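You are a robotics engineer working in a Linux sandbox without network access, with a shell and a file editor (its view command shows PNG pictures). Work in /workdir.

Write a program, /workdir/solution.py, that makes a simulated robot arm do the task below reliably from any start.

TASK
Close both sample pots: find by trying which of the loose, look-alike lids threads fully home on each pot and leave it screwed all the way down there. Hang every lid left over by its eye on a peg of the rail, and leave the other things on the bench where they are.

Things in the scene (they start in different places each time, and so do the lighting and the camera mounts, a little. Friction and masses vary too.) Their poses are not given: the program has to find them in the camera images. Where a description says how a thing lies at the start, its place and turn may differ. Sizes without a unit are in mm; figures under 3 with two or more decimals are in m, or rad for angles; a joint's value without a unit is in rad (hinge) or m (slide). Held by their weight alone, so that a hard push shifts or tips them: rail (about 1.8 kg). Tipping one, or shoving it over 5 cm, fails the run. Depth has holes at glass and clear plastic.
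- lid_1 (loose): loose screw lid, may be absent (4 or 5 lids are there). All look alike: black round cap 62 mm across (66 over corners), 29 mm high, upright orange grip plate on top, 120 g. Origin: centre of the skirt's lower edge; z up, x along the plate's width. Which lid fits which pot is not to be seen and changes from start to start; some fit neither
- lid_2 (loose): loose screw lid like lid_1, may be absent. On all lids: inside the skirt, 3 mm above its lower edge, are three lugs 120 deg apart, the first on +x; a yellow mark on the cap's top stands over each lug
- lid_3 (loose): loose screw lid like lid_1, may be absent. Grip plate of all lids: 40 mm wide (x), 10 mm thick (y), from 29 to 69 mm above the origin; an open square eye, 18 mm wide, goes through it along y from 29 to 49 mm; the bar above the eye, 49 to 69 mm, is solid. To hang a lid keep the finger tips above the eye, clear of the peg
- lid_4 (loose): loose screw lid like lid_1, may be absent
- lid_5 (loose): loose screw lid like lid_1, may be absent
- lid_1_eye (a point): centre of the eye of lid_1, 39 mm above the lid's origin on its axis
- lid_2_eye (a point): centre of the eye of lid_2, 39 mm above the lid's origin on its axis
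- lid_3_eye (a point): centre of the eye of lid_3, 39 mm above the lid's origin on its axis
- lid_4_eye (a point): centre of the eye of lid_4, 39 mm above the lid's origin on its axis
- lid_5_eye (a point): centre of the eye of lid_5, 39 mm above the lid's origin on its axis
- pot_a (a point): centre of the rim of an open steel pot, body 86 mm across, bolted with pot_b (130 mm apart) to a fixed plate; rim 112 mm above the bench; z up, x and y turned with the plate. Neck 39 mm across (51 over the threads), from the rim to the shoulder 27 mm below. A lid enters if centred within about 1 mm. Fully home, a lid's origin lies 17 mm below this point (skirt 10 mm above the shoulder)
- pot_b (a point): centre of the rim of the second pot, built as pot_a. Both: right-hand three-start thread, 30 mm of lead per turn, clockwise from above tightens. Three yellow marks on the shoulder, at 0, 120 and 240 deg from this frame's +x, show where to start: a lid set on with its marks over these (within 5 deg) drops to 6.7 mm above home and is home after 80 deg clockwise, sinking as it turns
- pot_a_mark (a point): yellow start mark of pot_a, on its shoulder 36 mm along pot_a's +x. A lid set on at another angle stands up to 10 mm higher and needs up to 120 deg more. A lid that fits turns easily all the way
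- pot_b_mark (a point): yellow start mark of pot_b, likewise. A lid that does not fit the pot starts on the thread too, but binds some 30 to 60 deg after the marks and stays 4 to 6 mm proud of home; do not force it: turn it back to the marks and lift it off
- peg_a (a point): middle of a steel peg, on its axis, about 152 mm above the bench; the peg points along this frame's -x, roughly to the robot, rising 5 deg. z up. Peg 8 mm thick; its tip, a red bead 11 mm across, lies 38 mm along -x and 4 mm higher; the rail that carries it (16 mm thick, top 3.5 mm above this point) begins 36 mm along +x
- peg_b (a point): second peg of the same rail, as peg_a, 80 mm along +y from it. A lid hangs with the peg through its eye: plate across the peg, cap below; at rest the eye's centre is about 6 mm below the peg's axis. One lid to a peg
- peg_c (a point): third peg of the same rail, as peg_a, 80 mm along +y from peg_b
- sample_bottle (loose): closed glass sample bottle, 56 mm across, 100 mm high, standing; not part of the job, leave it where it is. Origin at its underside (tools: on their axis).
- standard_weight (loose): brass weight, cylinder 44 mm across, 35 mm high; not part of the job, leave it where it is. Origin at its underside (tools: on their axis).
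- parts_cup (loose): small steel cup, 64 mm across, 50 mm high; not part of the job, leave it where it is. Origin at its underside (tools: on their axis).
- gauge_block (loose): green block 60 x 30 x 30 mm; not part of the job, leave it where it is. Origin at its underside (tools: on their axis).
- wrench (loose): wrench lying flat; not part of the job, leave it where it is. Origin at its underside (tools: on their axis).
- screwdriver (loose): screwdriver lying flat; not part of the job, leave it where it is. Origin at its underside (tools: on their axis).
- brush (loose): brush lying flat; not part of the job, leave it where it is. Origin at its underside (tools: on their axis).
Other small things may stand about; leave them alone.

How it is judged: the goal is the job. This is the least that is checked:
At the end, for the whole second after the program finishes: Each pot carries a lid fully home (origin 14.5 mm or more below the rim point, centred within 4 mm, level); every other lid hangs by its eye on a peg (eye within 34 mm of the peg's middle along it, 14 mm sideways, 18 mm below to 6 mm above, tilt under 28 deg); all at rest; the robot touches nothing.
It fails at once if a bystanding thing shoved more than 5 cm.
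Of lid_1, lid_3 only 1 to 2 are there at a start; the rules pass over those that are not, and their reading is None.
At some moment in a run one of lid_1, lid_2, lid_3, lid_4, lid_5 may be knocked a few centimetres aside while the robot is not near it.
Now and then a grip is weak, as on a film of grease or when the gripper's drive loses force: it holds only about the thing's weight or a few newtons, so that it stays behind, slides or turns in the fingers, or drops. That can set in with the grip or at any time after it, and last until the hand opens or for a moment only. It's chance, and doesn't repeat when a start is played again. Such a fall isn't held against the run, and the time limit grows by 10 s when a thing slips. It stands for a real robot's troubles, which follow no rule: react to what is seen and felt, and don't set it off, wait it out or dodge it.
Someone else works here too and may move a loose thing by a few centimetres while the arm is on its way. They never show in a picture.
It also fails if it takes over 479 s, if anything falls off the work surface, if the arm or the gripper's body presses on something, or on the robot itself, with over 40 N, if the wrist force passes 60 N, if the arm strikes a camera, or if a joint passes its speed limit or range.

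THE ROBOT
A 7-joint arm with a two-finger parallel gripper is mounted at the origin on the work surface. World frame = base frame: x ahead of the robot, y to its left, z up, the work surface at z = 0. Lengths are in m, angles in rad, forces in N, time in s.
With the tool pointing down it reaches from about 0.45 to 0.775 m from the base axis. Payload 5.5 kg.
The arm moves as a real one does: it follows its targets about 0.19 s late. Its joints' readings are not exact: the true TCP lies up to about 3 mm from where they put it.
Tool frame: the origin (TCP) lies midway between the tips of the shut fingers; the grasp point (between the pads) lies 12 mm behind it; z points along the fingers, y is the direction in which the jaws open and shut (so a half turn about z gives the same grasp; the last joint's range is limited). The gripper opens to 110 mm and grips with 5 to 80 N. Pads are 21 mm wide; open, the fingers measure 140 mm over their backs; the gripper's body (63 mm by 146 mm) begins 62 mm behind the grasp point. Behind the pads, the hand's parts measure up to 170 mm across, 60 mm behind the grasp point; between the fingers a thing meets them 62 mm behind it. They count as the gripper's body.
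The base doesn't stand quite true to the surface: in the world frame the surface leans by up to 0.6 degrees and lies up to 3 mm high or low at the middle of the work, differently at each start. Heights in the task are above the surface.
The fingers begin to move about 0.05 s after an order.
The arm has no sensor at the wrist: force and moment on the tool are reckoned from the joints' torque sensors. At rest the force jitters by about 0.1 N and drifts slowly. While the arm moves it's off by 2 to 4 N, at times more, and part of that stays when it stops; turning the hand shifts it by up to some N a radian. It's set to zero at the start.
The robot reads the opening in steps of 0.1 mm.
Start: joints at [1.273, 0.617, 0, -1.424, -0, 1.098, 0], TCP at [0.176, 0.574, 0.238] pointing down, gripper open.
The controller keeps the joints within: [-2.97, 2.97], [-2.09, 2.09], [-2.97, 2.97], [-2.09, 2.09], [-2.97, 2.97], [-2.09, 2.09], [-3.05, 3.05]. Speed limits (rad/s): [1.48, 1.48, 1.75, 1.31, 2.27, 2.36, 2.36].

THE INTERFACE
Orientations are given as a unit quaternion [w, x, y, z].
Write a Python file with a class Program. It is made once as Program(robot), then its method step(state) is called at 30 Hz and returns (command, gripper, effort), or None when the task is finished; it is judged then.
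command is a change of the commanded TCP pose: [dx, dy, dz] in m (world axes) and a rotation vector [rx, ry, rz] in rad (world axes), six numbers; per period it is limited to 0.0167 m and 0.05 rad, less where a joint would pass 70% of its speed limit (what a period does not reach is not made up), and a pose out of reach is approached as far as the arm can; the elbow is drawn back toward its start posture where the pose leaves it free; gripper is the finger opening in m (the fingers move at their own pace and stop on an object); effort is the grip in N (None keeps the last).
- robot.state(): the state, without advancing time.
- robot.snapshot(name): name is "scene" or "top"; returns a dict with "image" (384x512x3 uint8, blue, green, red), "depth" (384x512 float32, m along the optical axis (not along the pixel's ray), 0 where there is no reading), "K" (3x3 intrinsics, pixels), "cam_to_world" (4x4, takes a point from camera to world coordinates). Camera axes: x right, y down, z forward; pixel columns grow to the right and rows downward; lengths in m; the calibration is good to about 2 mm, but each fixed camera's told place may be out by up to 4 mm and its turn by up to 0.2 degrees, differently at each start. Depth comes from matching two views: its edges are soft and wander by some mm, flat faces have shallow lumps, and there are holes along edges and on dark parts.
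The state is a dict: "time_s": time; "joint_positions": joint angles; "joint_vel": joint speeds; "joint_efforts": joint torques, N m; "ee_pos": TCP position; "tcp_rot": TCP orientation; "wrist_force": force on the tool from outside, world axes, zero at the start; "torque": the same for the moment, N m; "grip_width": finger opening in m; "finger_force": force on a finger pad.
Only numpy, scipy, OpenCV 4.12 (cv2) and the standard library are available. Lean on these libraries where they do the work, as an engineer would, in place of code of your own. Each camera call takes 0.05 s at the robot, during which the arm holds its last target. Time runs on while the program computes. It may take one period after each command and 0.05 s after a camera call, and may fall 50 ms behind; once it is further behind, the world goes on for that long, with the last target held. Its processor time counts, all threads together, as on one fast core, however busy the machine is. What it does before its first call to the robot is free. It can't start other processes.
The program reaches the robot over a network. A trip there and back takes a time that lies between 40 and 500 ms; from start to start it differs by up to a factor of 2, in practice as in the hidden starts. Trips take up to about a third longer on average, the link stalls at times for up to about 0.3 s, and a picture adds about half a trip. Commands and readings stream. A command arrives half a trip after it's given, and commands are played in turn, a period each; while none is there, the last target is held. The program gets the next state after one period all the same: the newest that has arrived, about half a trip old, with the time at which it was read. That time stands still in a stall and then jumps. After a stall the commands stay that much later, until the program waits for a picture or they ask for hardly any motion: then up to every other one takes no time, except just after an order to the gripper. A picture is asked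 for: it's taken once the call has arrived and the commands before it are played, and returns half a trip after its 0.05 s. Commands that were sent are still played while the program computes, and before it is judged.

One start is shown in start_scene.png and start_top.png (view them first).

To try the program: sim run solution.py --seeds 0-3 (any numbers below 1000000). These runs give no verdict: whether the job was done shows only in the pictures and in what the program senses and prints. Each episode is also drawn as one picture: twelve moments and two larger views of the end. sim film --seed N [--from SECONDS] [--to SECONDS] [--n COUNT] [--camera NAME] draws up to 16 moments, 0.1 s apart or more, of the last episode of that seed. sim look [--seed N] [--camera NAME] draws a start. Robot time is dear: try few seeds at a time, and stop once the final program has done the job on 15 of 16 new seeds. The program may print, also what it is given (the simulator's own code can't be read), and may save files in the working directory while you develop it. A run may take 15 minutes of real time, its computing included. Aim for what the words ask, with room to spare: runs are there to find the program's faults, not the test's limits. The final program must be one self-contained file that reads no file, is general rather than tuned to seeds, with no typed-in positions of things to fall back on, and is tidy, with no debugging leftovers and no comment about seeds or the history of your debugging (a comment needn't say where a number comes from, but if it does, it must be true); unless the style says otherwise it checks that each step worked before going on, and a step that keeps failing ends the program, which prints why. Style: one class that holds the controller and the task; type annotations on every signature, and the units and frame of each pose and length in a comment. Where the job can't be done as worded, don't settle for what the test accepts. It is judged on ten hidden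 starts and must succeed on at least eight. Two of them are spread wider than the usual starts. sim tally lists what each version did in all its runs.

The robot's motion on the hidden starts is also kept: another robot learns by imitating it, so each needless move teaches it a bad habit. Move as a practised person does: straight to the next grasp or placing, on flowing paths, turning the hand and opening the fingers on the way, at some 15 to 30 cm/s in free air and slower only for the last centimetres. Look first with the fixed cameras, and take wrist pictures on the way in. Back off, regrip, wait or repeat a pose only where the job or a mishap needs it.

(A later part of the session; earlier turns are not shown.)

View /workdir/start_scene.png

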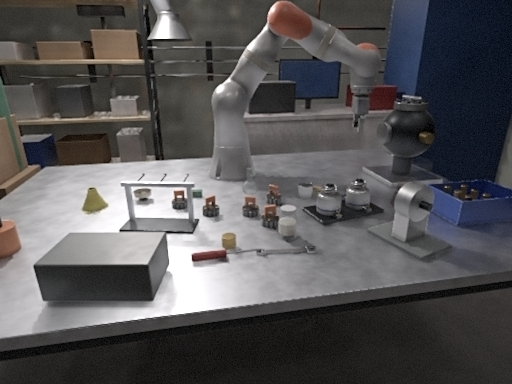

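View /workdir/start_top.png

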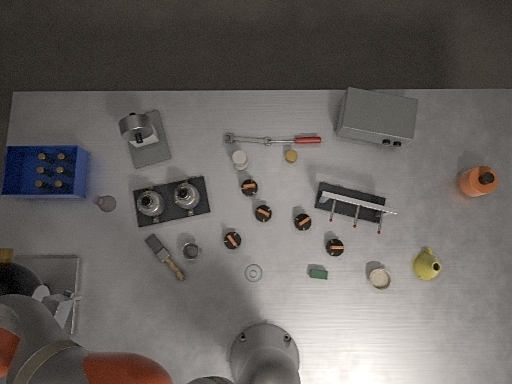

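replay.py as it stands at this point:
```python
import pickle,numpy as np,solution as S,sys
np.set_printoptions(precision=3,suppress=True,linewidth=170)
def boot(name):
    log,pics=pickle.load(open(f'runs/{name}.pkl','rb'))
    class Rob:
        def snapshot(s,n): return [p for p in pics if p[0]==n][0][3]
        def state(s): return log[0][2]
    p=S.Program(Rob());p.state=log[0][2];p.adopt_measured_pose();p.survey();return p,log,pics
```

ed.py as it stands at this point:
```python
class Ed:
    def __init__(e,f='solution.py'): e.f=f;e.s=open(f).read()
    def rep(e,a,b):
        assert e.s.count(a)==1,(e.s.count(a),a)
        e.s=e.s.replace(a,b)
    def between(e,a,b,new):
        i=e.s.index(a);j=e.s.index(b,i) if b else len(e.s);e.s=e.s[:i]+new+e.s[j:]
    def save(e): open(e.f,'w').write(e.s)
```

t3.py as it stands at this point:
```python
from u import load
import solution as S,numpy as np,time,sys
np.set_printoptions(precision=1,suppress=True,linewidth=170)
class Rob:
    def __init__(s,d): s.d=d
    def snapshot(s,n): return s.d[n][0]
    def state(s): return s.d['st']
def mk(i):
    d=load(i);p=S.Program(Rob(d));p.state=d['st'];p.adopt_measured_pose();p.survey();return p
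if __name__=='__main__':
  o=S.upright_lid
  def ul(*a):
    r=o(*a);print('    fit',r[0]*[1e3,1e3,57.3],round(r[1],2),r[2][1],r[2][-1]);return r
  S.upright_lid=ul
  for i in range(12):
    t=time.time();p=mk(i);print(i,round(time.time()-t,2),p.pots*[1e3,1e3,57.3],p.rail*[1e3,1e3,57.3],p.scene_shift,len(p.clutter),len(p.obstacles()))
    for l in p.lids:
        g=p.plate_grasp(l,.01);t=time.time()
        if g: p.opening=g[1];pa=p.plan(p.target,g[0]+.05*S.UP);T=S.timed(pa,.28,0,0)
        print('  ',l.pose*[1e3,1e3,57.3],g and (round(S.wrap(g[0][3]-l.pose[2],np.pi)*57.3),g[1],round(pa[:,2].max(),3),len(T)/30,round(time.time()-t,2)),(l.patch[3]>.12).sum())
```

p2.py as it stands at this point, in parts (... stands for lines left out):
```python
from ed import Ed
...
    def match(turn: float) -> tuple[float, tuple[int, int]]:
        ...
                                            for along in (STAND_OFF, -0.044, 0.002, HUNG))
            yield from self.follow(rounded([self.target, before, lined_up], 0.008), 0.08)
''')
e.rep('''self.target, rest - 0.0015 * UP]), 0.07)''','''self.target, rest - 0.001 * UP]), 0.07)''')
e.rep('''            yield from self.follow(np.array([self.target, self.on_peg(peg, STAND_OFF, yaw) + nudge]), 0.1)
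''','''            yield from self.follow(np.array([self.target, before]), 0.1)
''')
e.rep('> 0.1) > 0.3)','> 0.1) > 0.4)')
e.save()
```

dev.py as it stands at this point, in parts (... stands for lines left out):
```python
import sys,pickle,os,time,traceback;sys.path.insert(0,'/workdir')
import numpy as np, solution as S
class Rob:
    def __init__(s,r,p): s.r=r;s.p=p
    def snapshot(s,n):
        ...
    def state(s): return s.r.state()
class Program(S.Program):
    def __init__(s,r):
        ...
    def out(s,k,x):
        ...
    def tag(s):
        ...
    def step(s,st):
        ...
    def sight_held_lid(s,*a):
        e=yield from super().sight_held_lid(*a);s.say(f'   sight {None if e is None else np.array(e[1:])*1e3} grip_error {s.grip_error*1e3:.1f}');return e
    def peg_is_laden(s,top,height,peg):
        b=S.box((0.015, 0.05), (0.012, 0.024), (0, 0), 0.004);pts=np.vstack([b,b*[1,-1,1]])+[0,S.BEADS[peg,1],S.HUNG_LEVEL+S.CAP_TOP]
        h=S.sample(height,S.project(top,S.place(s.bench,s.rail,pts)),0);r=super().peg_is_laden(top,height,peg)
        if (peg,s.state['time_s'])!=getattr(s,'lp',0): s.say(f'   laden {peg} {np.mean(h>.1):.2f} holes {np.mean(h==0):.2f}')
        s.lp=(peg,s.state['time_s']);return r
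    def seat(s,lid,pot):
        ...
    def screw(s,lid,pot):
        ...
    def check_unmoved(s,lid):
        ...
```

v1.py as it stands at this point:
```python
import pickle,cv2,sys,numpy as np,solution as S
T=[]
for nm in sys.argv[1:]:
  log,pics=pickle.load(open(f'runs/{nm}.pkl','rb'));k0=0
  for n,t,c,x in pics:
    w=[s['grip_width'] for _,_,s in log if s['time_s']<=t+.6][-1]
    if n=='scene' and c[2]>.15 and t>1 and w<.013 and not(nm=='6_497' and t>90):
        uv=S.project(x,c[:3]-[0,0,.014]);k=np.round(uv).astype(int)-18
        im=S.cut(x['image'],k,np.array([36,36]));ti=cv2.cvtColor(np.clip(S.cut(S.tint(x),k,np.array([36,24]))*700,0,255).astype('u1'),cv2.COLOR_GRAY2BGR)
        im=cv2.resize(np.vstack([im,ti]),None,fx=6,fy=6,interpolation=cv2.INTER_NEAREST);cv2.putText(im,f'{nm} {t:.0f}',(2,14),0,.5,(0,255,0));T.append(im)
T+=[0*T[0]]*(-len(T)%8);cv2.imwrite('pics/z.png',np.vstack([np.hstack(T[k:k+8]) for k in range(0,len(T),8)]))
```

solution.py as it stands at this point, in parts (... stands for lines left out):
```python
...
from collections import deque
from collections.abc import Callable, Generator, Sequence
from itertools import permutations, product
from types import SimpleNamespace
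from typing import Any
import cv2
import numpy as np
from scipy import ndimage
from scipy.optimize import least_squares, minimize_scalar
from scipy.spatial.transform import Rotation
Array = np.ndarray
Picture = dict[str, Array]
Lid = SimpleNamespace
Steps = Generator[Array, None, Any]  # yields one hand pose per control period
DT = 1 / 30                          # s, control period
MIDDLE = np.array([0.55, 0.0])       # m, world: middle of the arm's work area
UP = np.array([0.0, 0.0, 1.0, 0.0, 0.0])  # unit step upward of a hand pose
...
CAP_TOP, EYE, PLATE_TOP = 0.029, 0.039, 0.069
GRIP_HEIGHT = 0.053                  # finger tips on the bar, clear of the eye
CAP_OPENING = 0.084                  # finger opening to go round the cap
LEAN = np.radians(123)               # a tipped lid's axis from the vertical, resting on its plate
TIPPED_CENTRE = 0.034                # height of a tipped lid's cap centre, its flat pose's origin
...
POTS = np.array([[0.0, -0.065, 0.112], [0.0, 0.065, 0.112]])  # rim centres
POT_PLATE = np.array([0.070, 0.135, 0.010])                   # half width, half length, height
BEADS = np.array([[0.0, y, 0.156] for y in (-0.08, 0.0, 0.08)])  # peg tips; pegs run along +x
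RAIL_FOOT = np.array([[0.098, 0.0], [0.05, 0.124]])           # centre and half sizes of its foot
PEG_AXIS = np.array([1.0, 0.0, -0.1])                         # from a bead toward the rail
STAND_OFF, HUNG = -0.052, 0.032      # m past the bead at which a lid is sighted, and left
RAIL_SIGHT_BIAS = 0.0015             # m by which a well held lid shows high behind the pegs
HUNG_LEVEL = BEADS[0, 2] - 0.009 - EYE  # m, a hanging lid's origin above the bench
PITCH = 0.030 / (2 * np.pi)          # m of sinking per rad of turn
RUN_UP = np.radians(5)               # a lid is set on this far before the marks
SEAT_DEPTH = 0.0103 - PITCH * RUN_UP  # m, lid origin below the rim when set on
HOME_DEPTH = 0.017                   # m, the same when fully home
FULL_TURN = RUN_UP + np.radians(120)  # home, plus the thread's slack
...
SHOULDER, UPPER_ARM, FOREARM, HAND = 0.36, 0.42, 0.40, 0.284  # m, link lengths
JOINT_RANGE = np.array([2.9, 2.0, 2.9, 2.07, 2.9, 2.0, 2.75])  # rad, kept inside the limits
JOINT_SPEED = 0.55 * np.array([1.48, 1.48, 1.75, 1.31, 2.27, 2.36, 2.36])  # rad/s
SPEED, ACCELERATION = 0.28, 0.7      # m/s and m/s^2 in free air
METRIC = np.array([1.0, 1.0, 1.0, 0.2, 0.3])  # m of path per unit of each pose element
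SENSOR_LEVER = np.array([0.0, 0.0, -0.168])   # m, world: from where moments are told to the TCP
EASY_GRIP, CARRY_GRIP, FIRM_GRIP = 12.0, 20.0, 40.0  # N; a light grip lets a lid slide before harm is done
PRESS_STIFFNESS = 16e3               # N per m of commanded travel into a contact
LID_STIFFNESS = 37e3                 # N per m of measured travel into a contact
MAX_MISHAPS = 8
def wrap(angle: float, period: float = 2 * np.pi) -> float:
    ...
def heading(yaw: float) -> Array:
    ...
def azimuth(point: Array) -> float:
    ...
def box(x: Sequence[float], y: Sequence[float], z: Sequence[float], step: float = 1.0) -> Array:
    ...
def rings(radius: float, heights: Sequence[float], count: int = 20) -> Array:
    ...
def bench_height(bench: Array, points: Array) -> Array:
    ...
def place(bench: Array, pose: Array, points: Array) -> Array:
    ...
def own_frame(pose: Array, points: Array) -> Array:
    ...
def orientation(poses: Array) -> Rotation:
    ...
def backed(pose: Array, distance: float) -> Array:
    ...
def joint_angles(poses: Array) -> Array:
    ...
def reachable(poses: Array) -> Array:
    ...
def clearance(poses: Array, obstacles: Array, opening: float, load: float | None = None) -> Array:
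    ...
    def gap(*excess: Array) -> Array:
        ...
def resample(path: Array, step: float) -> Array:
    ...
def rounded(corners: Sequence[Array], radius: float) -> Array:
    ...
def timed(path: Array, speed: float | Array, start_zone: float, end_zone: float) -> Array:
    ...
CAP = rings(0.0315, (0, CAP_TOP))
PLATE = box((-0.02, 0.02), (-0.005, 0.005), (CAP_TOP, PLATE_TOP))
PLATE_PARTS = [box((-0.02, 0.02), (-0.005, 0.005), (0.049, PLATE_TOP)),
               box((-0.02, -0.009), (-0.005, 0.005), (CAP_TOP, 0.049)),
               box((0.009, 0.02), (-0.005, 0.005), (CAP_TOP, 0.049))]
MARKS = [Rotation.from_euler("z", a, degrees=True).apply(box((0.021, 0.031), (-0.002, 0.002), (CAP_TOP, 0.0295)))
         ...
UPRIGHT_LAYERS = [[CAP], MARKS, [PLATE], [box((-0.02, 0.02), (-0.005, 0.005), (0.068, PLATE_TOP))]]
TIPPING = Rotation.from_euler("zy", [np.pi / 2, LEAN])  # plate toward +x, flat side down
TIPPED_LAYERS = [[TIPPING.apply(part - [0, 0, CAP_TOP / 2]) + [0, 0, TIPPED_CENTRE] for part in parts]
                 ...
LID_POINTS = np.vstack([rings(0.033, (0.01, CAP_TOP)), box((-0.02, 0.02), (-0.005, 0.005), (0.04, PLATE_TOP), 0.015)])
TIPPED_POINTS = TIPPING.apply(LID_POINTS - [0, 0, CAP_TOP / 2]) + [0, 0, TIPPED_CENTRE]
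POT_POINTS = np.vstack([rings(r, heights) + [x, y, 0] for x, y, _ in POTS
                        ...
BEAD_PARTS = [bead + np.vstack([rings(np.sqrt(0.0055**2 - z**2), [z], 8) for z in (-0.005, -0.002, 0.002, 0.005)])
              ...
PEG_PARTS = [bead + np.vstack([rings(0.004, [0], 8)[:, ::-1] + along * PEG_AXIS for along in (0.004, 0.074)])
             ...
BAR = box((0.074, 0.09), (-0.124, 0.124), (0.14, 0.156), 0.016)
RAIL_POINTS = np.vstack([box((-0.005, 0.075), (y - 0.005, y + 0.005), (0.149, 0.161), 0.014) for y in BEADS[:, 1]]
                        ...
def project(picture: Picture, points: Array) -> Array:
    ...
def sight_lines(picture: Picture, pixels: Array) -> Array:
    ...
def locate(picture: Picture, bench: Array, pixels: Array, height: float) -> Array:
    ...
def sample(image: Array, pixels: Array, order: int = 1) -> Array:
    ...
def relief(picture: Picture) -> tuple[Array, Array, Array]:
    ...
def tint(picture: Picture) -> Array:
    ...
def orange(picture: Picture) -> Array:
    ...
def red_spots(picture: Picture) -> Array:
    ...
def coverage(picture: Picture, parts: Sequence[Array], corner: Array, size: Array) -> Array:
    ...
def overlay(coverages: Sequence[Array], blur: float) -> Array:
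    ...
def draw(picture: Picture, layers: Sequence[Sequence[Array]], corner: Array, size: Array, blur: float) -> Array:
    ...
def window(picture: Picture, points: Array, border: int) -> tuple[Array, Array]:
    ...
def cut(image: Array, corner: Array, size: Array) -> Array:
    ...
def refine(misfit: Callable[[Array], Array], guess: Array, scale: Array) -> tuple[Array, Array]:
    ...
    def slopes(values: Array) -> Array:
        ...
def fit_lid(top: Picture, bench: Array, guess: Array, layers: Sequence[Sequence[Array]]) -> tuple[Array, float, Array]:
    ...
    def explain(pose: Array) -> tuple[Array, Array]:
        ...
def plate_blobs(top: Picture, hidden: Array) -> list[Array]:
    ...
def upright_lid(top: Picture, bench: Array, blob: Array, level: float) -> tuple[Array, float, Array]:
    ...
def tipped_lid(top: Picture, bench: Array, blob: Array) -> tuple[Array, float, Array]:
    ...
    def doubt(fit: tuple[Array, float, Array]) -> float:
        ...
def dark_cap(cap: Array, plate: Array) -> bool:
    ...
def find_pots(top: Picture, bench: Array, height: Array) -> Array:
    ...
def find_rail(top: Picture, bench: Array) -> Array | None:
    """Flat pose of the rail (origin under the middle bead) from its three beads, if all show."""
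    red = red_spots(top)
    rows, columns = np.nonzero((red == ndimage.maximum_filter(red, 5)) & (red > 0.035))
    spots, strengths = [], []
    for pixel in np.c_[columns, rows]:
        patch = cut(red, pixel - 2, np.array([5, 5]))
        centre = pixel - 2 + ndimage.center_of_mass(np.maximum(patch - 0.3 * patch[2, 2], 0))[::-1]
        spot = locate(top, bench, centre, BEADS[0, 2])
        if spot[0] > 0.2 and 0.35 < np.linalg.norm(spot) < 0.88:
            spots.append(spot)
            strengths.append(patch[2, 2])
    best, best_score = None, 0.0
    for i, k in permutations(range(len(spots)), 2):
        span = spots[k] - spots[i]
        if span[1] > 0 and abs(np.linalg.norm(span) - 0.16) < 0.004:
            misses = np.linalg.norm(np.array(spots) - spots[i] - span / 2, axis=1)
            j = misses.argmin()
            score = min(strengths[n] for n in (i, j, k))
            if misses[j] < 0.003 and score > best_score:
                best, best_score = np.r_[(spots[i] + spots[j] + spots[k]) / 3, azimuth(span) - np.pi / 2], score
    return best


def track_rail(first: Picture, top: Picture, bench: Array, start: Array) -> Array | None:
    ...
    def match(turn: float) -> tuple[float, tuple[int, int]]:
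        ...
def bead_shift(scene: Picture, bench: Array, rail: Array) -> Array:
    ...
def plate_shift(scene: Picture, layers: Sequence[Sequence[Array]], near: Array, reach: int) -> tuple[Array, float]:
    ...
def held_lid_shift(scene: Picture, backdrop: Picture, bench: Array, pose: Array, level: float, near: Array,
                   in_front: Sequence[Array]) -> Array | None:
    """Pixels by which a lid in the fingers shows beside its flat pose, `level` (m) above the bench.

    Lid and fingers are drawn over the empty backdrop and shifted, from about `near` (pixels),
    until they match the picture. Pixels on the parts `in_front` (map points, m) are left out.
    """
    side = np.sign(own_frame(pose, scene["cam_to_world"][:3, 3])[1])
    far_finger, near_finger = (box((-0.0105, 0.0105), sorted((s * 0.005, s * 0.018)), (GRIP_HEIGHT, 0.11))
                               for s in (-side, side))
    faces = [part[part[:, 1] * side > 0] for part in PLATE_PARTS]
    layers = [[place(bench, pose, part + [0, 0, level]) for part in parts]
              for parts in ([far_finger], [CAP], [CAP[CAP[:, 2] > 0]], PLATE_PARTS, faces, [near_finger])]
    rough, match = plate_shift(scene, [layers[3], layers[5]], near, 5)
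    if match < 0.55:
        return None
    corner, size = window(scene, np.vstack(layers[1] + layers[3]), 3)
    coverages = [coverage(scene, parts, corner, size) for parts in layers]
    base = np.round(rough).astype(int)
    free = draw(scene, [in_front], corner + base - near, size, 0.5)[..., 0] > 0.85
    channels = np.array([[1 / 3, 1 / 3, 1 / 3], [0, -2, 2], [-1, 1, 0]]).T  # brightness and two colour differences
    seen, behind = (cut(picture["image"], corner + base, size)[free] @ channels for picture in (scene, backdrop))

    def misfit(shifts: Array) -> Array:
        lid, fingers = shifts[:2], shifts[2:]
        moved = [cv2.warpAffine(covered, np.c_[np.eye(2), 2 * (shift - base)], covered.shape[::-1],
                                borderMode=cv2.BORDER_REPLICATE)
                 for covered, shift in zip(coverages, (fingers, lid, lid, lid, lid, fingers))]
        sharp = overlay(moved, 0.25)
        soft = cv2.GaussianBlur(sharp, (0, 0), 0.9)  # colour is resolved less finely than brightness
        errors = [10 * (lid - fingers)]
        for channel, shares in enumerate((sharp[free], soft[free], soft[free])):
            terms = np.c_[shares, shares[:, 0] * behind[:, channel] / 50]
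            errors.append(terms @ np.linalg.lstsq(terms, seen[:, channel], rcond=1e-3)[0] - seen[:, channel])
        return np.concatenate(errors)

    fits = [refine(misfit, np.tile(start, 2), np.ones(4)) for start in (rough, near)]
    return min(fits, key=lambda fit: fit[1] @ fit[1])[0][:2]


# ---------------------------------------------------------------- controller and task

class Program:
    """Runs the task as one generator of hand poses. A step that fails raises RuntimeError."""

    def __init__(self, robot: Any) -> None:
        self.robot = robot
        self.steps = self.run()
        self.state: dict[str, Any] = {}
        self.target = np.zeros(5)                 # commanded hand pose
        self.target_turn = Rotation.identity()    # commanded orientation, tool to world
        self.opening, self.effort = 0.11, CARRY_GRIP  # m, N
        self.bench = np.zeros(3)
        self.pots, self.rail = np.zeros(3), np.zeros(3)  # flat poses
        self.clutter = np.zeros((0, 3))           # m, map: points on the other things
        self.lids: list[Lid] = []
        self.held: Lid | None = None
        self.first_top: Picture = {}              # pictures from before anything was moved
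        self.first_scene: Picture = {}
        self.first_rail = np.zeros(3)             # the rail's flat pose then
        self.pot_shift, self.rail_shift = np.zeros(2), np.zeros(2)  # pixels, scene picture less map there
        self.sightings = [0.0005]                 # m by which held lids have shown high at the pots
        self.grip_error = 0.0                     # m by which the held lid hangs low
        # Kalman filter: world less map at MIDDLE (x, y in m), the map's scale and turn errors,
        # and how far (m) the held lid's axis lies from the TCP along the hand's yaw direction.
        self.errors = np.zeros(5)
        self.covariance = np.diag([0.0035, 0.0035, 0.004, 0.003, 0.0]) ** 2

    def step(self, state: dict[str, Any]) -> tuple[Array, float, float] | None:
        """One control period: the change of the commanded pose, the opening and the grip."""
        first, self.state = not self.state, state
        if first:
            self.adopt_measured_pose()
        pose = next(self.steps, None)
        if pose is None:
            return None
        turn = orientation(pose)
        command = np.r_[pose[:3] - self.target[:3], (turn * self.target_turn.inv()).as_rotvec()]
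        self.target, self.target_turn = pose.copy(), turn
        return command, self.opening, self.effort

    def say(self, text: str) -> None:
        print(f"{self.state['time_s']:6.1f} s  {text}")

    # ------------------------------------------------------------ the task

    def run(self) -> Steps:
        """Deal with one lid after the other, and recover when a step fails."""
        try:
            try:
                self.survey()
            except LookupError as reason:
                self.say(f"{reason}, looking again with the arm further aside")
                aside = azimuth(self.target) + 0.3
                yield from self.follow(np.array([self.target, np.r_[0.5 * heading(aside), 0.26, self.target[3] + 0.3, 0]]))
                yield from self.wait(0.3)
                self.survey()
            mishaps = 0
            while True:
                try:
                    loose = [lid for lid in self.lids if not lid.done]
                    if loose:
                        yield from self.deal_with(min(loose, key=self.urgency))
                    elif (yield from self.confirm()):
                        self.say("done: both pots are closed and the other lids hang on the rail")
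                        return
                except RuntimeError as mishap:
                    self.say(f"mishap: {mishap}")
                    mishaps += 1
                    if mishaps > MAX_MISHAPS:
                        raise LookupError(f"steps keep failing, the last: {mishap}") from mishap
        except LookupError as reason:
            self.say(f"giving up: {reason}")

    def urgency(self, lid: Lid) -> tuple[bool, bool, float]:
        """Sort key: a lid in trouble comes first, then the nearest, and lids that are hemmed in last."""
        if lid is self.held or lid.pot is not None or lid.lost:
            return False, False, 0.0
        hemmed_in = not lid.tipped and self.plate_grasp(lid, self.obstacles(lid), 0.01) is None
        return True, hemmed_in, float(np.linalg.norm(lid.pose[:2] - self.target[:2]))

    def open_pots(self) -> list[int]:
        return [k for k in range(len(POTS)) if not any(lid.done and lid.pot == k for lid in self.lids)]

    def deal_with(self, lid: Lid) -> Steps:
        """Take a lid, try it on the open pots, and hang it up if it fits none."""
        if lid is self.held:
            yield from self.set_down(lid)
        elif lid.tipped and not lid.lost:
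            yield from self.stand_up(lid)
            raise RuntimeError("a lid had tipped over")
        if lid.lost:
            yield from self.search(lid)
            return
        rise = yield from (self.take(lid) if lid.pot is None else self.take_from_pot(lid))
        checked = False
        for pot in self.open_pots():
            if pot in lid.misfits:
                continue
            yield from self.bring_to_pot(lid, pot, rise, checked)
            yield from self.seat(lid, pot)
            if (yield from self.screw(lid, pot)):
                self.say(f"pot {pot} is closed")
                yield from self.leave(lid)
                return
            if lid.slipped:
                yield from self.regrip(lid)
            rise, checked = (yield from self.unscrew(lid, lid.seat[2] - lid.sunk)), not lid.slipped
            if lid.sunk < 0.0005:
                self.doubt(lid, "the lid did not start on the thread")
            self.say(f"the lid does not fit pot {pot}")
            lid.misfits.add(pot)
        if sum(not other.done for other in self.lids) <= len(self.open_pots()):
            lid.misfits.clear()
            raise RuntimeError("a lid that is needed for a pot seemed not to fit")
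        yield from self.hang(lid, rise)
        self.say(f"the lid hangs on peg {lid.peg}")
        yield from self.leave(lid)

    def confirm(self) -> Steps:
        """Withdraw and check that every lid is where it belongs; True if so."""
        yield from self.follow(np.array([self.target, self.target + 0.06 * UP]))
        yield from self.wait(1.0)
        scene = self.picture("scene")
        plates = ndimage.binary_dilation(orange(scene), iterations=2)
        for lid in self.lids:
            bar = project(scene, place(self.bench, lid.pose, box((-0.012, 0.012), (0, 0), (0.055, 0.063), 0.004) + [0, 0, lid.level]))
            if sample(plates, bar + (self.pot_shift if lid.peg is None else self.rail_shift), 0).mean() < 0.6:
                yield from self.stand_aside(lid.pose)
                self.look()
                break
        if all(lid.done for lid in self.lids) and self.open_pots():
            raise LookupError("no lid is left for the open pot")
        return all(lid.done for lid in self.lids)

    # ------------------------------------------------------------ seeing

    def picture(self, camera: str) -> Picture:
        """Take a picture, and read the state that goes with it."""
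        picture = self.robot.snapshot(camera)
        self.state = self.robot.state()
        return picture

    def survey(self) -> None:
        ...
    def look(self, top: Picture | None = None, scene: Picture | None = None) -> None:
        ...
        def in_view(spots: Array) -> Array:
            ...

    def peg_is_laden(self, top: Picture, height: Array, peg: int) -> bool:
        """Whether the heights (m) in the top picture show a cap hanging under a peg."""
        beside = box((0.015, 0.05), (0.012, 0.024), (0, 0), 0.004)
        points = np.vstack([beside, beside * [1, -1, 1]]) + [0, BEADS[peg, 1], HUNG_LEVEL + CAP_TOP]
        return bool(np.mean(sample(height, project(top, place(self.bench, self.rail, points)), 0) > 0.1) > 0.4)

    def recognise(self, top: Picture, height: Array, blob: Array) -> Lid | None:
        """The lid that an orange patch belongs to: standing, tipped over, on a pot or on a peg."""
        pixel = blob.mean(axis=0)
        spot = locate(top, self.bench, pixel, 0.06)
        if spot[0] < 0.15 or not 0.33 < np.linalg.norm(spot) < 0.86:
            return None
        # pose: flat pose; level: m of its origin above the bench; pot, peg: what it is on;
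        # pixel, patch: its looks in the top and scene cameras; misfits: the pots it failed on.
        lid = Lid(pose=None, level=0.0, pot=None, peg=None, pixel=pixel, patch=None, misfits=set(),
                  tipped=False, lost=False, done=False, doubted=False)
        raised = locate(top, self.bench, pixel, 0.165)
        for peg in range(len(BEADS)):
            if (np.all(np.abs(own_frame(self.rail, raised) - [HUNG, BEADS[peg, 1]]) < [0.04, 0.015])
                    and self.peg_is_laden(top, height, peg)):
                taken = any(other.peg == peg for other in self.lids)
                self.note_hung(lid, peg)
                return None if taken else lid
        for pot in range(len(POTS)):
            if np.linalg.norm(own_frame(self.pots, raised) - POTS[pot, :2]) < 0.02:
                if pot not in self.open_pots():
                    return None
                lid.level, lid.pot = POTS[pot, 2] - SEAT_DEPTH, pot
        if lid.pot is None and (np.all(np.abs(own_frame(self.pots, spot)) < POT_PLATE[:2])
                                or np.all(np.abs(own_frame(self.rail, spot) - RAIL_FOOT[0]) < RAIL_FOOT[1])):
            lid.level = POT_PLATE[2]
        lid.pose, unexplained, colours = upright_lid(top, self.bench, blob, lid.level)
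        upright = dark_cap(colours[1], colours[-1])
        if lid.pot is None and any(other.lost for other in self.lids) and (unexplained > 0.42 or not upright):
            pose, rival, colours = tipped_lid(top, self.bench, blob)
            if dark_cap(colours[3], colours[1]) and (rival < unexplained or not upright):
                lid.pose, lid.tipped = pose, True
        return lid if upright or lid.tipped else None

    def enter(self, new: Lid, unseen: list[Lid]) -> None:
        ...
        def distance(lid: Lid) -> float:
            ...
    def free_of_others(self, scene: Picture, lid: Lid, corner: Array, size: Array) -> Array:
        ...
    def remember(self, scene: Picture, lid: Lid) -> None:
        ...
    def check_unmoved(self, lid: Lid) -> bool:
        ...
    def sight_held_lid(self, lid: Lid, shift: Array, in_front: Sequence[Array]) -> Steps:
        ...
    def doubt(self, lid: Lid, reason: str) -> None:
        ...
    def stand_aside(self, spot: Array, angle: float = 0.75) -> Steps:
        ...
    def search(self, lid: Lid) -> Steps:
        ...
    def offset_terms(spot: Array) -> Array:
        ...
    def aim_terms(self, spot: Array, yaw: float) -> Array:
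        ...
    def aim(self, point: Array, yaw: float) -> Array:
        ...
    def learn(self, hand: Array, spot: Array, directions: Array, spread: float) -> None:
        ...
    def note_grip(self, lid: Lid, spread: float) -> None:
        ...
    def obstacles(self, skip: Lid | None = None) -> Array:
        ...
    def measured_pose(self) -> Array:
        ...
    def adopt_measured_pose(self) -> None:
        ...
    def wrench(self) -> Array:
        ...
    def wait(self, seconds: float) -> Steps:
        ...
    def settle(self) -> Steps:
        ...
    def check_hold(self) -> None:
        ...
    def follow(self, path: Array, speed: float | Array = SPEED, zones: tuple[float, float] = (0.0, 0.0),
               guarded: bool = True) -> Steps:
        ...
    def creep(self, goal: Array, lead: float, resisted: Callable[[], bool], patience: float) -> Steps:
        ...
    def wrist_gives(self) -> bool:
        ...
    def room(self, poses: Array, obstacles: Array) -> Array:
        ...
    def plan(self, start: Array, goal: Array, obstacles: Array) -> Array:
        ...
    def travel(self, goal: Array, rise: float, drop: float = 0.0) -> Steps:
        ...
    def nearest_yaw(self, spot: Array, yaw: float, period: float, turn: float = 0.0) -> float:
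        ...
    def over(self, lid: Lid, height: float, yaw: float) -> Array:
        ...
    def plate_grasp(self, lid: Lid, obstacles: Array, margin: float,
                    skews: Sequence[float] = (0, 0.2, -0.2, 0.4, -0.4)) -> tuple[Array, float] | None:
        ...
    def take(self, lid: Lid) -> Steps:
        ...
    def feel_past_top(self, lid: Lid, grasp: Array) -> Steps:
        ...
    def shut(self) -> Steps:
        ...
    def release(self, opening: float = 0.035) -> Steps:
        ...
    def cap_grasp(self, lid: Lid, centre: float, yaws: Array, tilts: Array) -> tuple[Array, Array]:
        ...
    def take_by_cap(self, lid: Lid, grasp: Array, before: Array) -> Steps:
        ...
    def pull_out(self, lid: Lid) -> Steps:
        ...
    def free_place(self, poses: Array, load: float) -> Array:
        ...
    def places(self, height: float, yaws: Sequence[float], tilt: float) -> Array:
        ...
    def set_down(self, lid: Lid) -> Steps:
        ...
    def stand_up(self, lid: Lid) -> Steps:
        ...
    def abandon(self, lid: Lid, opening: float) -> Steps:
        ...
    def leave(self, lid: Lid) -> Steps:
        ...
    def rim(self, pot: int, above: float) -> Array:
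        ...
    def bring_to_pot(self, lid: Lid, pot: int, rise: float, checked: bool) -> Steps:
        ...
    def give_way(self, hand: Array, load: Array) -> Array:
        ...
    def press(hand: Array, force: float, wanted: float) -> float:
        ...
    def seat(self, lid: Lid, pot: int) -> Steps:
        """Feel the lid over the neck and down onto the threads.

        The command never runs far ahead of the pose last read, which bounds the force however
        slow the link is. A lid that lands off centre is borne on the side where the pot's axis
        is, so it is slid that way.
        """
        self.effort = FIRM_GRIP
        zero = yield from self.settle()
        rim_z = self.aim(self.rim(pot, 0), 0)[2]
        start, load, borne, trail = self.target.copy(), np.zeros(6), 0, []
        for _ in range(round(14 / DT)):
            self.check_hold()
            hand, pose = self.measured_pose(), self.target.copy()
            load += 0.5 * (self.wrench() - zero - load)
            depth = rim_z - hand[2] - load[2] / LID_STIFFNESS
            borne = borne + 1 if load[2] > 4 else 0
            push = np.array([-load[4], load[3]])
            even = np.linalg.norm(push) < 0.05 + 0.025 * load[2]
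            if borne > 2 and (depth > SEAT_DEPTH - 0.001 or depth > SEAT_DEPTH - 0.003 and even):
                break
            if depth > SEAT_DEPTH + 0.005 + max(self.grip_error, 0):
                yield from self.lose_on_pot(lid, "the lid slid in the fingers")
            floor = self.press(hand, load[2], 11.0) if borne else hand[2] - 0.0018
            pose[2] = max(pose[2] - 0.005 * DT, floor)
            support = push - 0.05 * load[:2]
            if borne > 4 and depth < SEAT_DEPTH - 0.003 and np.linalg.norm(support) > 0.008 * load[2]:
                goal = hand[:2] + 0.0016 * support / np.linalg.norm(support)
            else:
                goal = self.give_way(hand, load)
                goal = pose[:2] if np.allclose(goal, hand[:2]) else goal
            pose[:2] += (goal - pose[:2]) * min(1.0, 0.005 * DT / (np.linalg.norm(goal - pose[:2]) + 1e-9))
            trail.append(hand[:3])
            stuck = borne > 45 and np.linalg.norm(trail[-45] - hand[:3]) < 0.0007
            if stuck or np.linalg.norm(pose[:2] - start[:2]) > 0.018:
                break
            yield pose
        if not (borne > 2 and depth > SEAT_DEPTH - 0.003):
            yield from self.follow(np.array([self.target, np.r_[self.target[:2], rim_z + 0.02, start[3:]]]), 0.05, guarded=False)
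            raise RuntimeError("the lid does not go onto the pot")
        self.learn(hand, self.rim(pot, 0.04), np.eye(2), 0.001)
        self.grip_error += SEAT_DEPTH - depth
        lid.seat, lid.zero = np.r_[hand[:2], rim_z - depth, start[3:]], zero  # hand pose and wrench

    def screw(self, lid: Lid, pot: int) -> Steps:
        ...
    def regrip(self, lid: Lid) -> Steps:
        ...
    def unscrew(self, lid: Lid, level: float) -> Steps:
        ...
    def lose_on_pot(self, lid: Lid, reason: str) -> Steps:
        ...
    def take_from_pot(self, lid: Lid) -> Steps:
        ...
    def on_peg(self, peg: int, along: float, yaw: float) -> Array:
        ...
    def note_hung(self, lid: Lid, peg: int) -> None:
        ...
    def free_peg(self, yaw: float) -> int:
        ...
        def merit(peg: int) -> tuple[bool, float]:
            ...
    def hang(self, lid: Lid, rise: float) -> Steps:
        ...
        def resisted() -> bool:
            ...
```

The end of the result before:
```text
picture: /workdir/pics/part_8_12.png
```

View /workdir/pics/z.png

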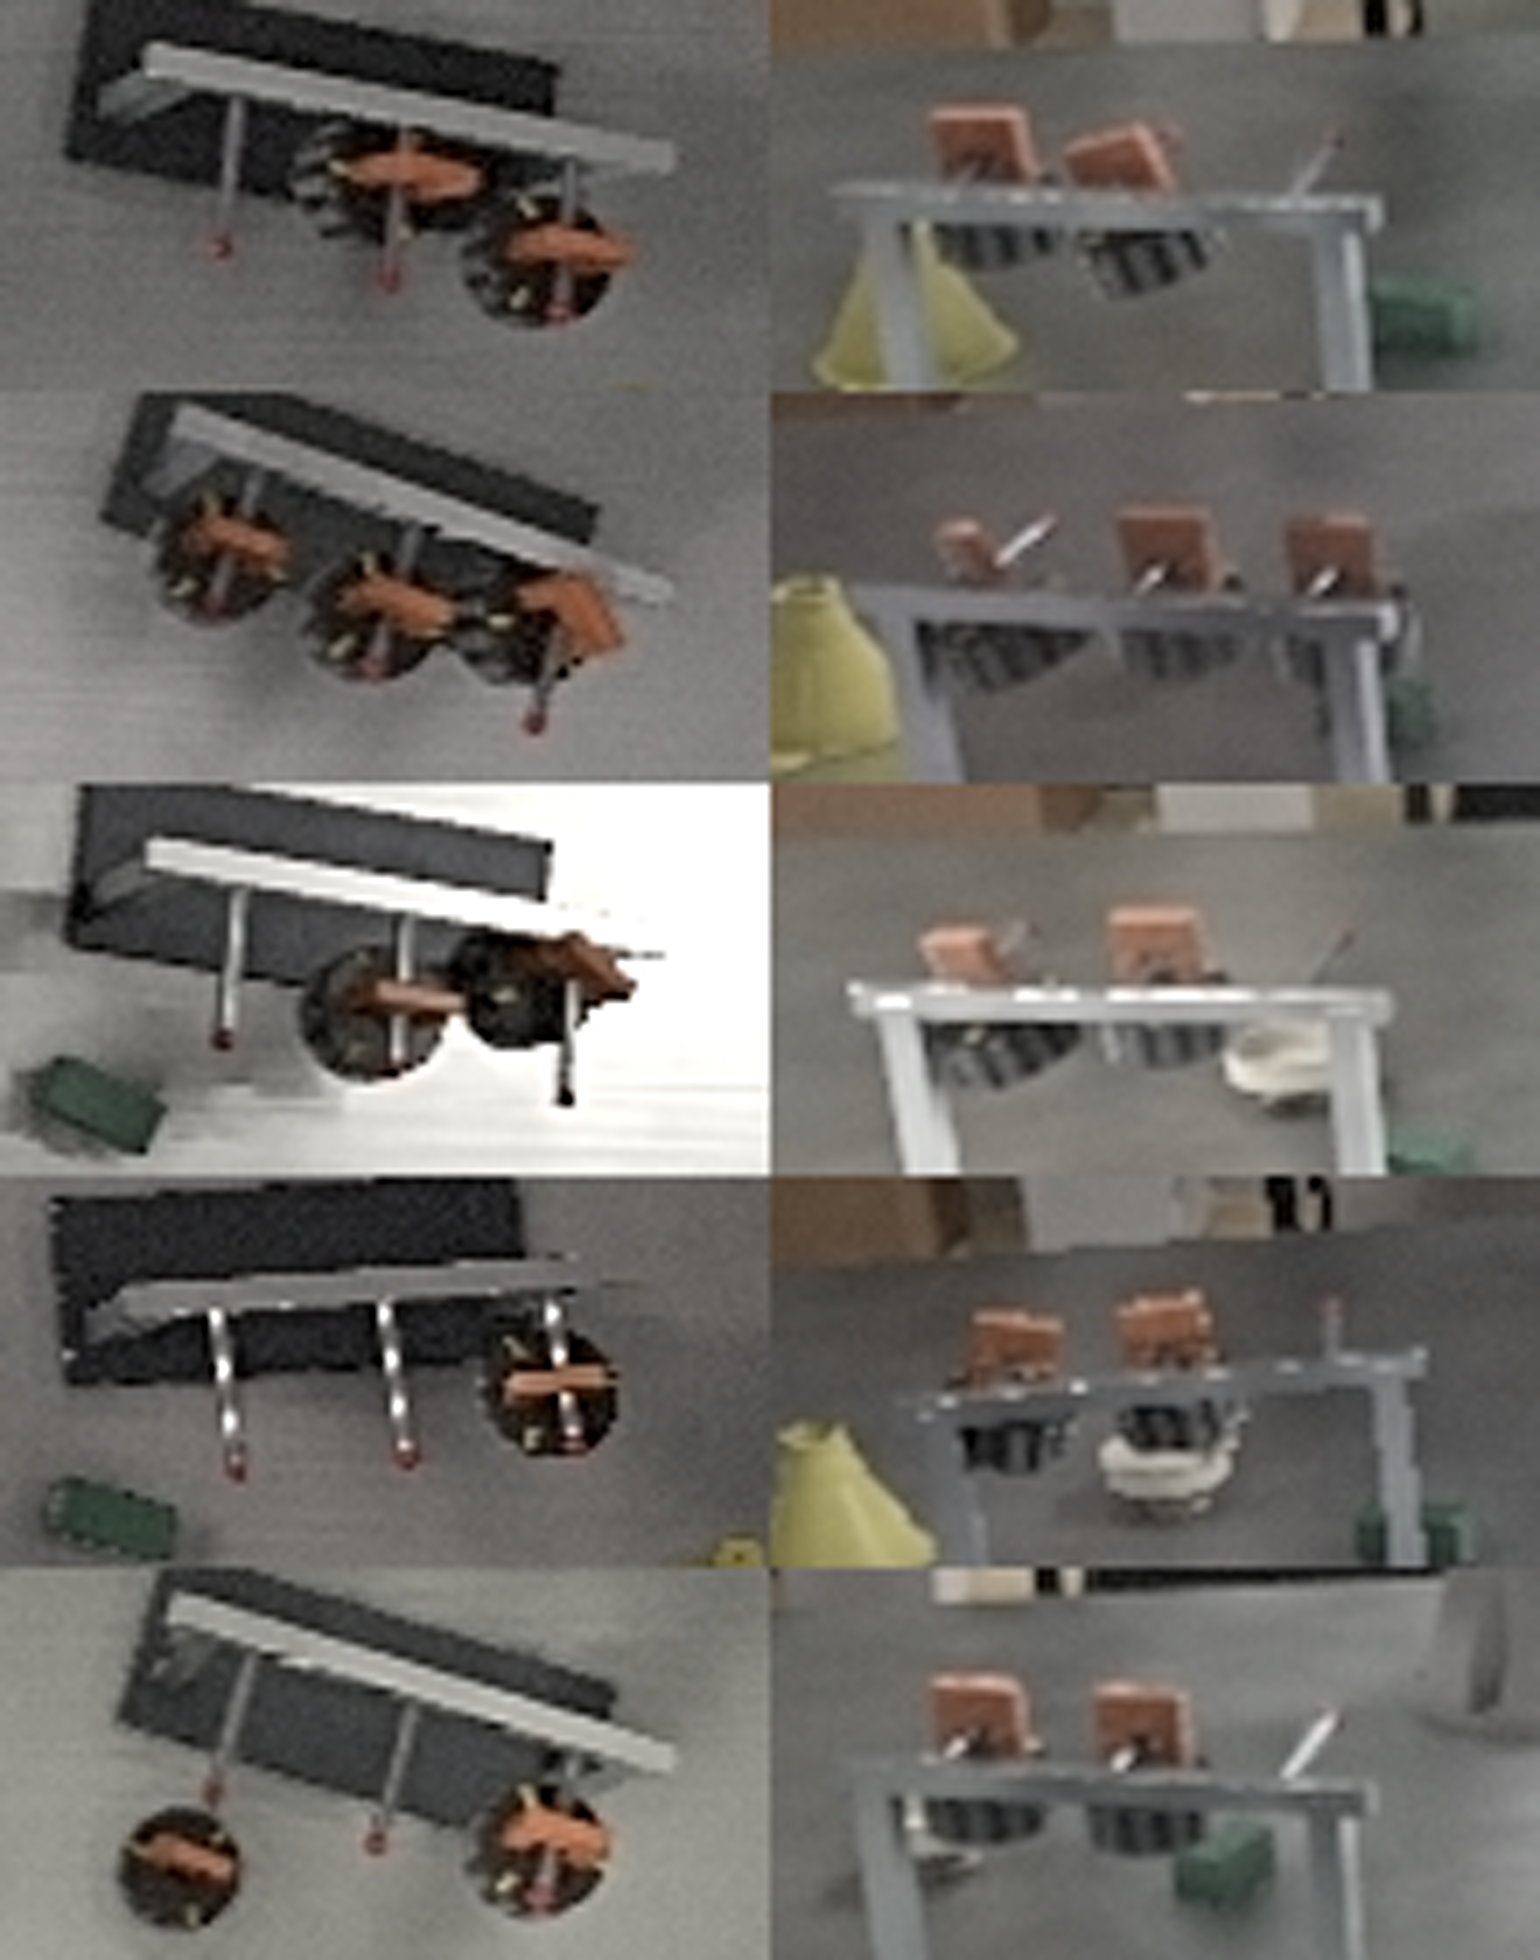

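```bash
cd /workdir && cat > t17.py <<'E'
from replay import *
from solution import *
np.set_printoptions(precision=1)
for nm,n in (('9_542',2),('7_499',2),('8_497',2),('10_556',3),('12_464',2),('11_586',2),('r38267',2),('r14310',2),('r91027',2),('r84274',2),('r62531',3),('r43956',3),('r51015',2)):
    log,pics=pickle.load(open(f'runs/{nm}.pkl','rb'));k=2 if nm=='r51015' else 0
    class Rob:
        def snapshot(s,n): return [p for p in pics[k:] if p[0]==n][0][3]
        def state(s): return log[0][2]
    p=Program(Rob());p.say=lambda t:0;p.state=log[0][2];p.adopt_measured_pose();p.survey()
    sc=[x for n_,t,c,x in pics if n_=='scene'][-1];print(f'{nm:8}',end=' ')
    for peg in range(3):
        l=p.lids[0];p.note_hung(l,peg)
        lay=[[place(p.bench,l.pose,q+[0,0,l.level]) for q in PLATE_PARTS],[place(p.bench,p.rail,q) for q in (BAR,)]]
        s,m=plate_shift(sc,lay,p.rail_shift,4);print(s-p.rail_shift,round(m,2),end=' | ')
    for pot in range(2):
        print(end='')
    print()
E
python3 t17.py
```

```text
9_542    [-0.3 -0.1] 0.94 | [-0.2 -0. ] 0.92 | [ 0.9 -1.1] 0.54 | 
7_499    [-0.5 -0.8] 0.91 | [-0.8 -0.2] 0.93 | [ 0.6 -1.2] 0.47 | 
8_497    [2.3 0.2] 0.91 | [-0.   0.3] 0.9 | [ 0.4 -0.4] 0.75 | 
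10_556   [ 0.1 -0.4] 0.92 | [ 0.5 -0.8] 0.92 | [-0.4 -0.4] 0.92 | 
12_464   [-0.2 -0.7] 0.91 | [-3.6  1.5] 0.85 | [ 1.9 -1.4] 0.71 | 
11_586   [-0.5 -0.4] 0.91 | [-0.  -0.1] 0.92 | [ 0.5 -0.7] 0.54 | 
r38267   [-0.1  0.1] 0.96 | [0.1 0.4] 0.93 | [-3.1 -2.6] 0.34 | 
r14310   [-0.5 -0.4] 0.89 | [-0.6 -0.5] 0.88 | [-0.9 -1.5] 0.66 | 
r91027   [-0.8  0.2] 0.93 | [-0.6  0.2] 0.92 | [ 3.9 -0.5] 0.44 | 
r84274   [-0.2 -0.2] 0.91 | [-0.3  0.1] 0.92 | [ 4.  -2.2] 0.53 | 
r62531   [-4.4  2.1] 0.7 | [-0.7 -0.5] 0.91 | [-0.8 -0.4] 0.93 | 
r43956   [-0.6  0.1] 0.9 | [-0.5 -0.2] 0.92 | [-0.4  0.1] 0.94 | 
r51015   [-3.9  1.2] 0.82 | [-0.8 -0.9] 0.91 | [ 0.3 -2.2] 0.62 |
```

```bash
cd /workdir && cat > t18.py <<'E'
from replay import *
from solution import *
np.set_printoptions(precision=2)
for nm in ('9_542','7_499','8_497','10_556','12_464','11_586','r38267','r14310','r91027','r84274','r62531','r43956','r51015'):
    log,pics=pickle.load(open(f'runs/{nm}.pkl','rb'));k=2 if nm=='r51015' else 0
    class Rob:
        def snapshot(s,n): return [p for p in pics[k:] if p[0]==n][0][3]
        def state(s): return log[0][2]
    p=Program(Rob());p.say=lambda t:0;p.state=log[0][2];p.adopt_measured_pose();p.survey();print(f'{nm:8}',end=' ')
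    for n,t,c,x in pics:
        if n=='top' and azimuth(c)>.2:
            h=relief(x)[1];o=[]
            for b in (box((0.015, 0.05), (0.012, 0.024), (0, 0), 0.004),box((0.025, 0.058), (0.01, 0.022), (0, 0), 0.004))[1:]:
              for k in range(3):
                hh=sample(h,project(x,place(p.bench,p.rail,np.vstack([b,b*[1,-1,1]])+[0,BEADS[k,1],HUNG_LEVEL+CAP_TOP])),0);o.append(np.mean(hh>.1))
            b=box((0.015, 0.05), (0.012, 0.024), (0, 0), 0.004)
            print(np.array([np.mean(sample(h,project(x,place(p.bench,p.rail,np.vstack([b,b*[1,-1,1]])+[0,BEADS[k,1],HUNG_LEVEL+CAP_TOP])),0)>.1) for k in range(3)]),np.array(o),end=' | ')
    print()
E
python3 t18.py
```

```text
9_542    [0. 0. 0.] [0. 0. 0.] | [0. 0. 0.] [0. 0. 0.] | [0. 0. 0.] [0. 0. 0.] | 
7_499    [0. 0. 0.] [0. 0. 0.] | [0.74 0.   0.  ] [0.59 0.   0.  ] | 
8_497    [0. 0. 0.] [0.03 0.   0.  ] | [0.94 0.   0.  ] [0.78 0.   0.  ] | [0.76 0.   0.  ] [0.6 0.  0. ] | 
10_556   [0. 0. 0.] [0. 0. 0.] | [0.   0.   0.81] [0.   0.   0.66] | [0.88 0.   0.82] [0.69 0.   0.72] | 
12_464   [0. 0. 0.] [0.04 0.   0.  ] | [0.86 0.6  0.  ] [0.68 0.84 0.  ] | 
11_586   [0. 0. 0.] [0. 0. 0.] | [0. 0. 0.] [0.   0.   0.01] | [0.82 0.   0.  ] [0.71 0.   0.  ] | 
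r38267   [0. 0. 0.] [0. 0. 0.] | [0. 0. 0.] [0. 0. 0.] | 
r14310   [0. 0. 0.] [0. 0. 0.] | [0. 0. 0.] [0. 0. 0.] | [0.78 0.   0.  ] [0.69 0.   0.  ] | 
r91027   [0. 0. 0.] [0. 0. 0.] | [0.81 0.   0.  ] [0.76 0.   0.  ] | 
r84274   [0. 0. 0.] [0. 0. 0.] | [0. 0. 0.] [0. 0. 0.] | [0. 0. 0.] [0. 0. 0.] | [0. 0. 0.] [0. 0. 0.] | [0. 0. 0.] [0. 0. 0.] | 
r62531   [0. 0. 0.] [0. 0. 0.] | [0.61 0.93 0.94] [0.81 0.76 0.84] | [0.47 0.91 0.85] [0.68 0.75 0.76] | 
r43956   [0. 0. 0.] [0. 0. 0.] | [0.81 0.84 0.  ] [0.66 0.69 0.  ] | 
r51015   [0. 0. 0.] [0. 0. 0.] | [0. 0. 0.] [0.01 0.01 0.  ] | [0.45 0.85 0.  ] [0.72 0.65 0.  ] | [0.46 0.9  0.  ] [0.76 0.7  0.  ] |
```

```bash
cd /workdir && cat > p8.py <<'E'
from ed import Ed
e=Ed()
e.rep("box((0.015, 0.05), (0.012, 0.024), (0, 0), 0.004)","box((0.02, 0.055), (0.011, 0.023), (0, 0), 0.004)")
e.rep("> 0.1) > 0.4)","> 0.1) > 0.3)")
e.rep("(red > 0.035))","(red > 0.015))")
e.between('''    def confirm(self)''','''    # ------------------------------------------------------------ seeing''','''    def confirm(self) -> Steps:
        """Withdraw and check that every lid is where it belongs; True if so."""
        yield from self.follow(np.array([self.target, self.target + 0.06 * UP]))
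        yield from self.wait(1.0)
        scene = self.picture("scene")
        suspects = [lid for lid in self.lids if not self.shows_in_place(scene, lid)]
        if suspects:
            yield from self.stand_aside(suspects[0].pose, 0.85)
            self.look()
        askew = [lid for lid in suspects if lid.done and lid.peg is not None]
        for lid in askew:
            yield from self.straighten(lid)
        if askew or not all(lid.done for lid in self.lids):
            return False
        if self.open_pots():
            raise LookupError("no lid is left for the open pot")
        return True

''')
e.rep('''    def recognise(self''','''    def shows_in_place(self, scene: Picture, lid: Lid) -> bool:
        """Whether the scene picture shows a lid's plate over its pot, or upright on its peg."""
        plate = [place(self.bench, lid.pose, part + [0, 0, lid.level]) for part in PLATE_PARTS]
        if lid.peg is None:
            pixel = project(scene, plate[0].mean(axis=0, keepdims=True)) + self.pot_shift
            return bool(sample(ndimage.binary_dilation(orange(scene), iterations=3), pixel, 0)[0])
        shift, match = plate_shift(scene, [plate, [place(self.bench, self.rail, BAR)]], self.rail_shift, 4)
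        return bool(match > 0.82 and np.linalg.norm(shift - self.rail_shift) < 2.7)

    def recognise(self''')
e.rep("doubted=False)","doubted=False, straightened=0)")
e.s+='''
    def straighten(self, lid: Lid) -> Steps:
        """Square up a lid that was knocked askew on its peg, by shutting the jaws on its plate."""
        if lid.straightened == 3:
            raise LookupError("a lid keeps hanging askew")
        self.say("straightening a lid that hangs askew")
        lid.straightened += 1
        self.opening, self.grip_error, self.errors[4] = 0.1, 0.0, 0.0
        yaw = self.nearest_yaw(self.rail, self.rail[2] + np.pi / 2, np.pi)
        grasp, rest = (self.on_peg(lid.peg, along, yaw) + 0.0025 * UP for along in (HUNG + 0.006, HUNG - 0.002))
        yield from self.travel(grasp, 0.03, 0.03)
        yield from self.shut()
        yield from self.wait(0.3)
        yield from self.follow(np.array([grasp, rest]), 0.04)
        yield from self.wait(0.3)
        yield from self.release()
'''
e.rep('''            if borne > 4 and depth < SEAT_DEPTH - 0.003 and np.linalg.norm(support) > 0.008 * load[2]:
                goal = hand[:2] + 0.0016 * support / np.linalg.norm(support)
''','''            if borne > 4 and depth < SEAT_DEPTH - 0.003:
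                if np.linalg.norm(support) > 0.008 * load[2]:
                    way = support / np.linalg.norm(support)
                goal = hand[:2] + 0.0016 * way
''')
e.rep('''        start, load, borne, trail = self.target.copy(), np.zeros(6), 0, []
''','''        start, load, borne, trail = self.target.copy(), np.zeros(6), 0, []
        way = heading(0)  # failing a clear sign, try the direction that the scene camera judges worst
''')
e.save()
d=Ed('dev.py');d.between("    def peg_is_laden","    def seat(","");d.save()
E
python3 p8.py; python3 - <<'E'
from t3 import *
from solution import *
import time
for i in range(12):
    d=load(i);top=d['top'][0];b=relief(top)[2]*[1,1,.25];t=time.time();r=find_rail(top,b);print(r*[1e3,1e3,57.3],round(time.time()-t,2),end=' ')
import pickle
log,pics=pickle.load(open('runs/r51015.pkl','rb'))
for k in (1,3): top=pics[k][3];print(find_rail(top,relief(top)[2]*[1,1,.25])*[1e3,1e3,57.3])
E
sim film --seed 2 --from 58.7 --to 62 --n 16 --camera scene; python3 -c "
import cv2,glob,numpy as np
f=max(glob.glob('pics/part_*_2.png'),key=lambda f:int(f.split('_')[1]));im=cv2.imread(f);print(im.shape)
T=[im[r*225+100:r*225+125,c*300+65:c*300+100] for r in range(4) for c in range(4)]
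cv2.imwrite('pics/z.png',cv2.resize(np.vstack([np.hstack(T[k:k+4]) for k in range(0,16,4)]),None,fx=9,fy=9,interpolation=cv2.INTER_CUBIC))
print([round(float(np.abs(T[k].astype(float)-T[-1]).mean()),2) for k in range(16)])"
```

View /workdir/pics/z.png

```text
[ 492.6 -318.     1.8] 0.02 [ 498.6 -257.9  -19. ] 0.02 [ 415.7 -373.1    4.6] 0.02 [ 585.4 -260.5  -14.8] 0.02 [ 464.3 -282.9    5.1] 0.03 [ 431.  -417.   -11.7] 0.02 [ 617.  -200.1  -21.5] 0.02 [ 533.6 -299.4    5.6] 0.02 [ 506.8 -369.3  -15.9] 0.04 [ 562.7 -212.3  -14.3] 0.06 [ 496.3 -348.2  -18.8] 0.02 [ 409.6 -392.6   -3.8] 0.03 [ 427.6 -423.1   -8.6]
[ 426.7 -423.5   -9.4]
picture: /workdir/pics/part_9_2.png
(900, 1200, 3)
[8.98, 10.94, 9.59, 3.17, 3.41, 2.19, 1.77, 0.75, 0.78, 0.65, 1.31, 0.43, 0.38, 0.35, 0.32, 0.0]
```

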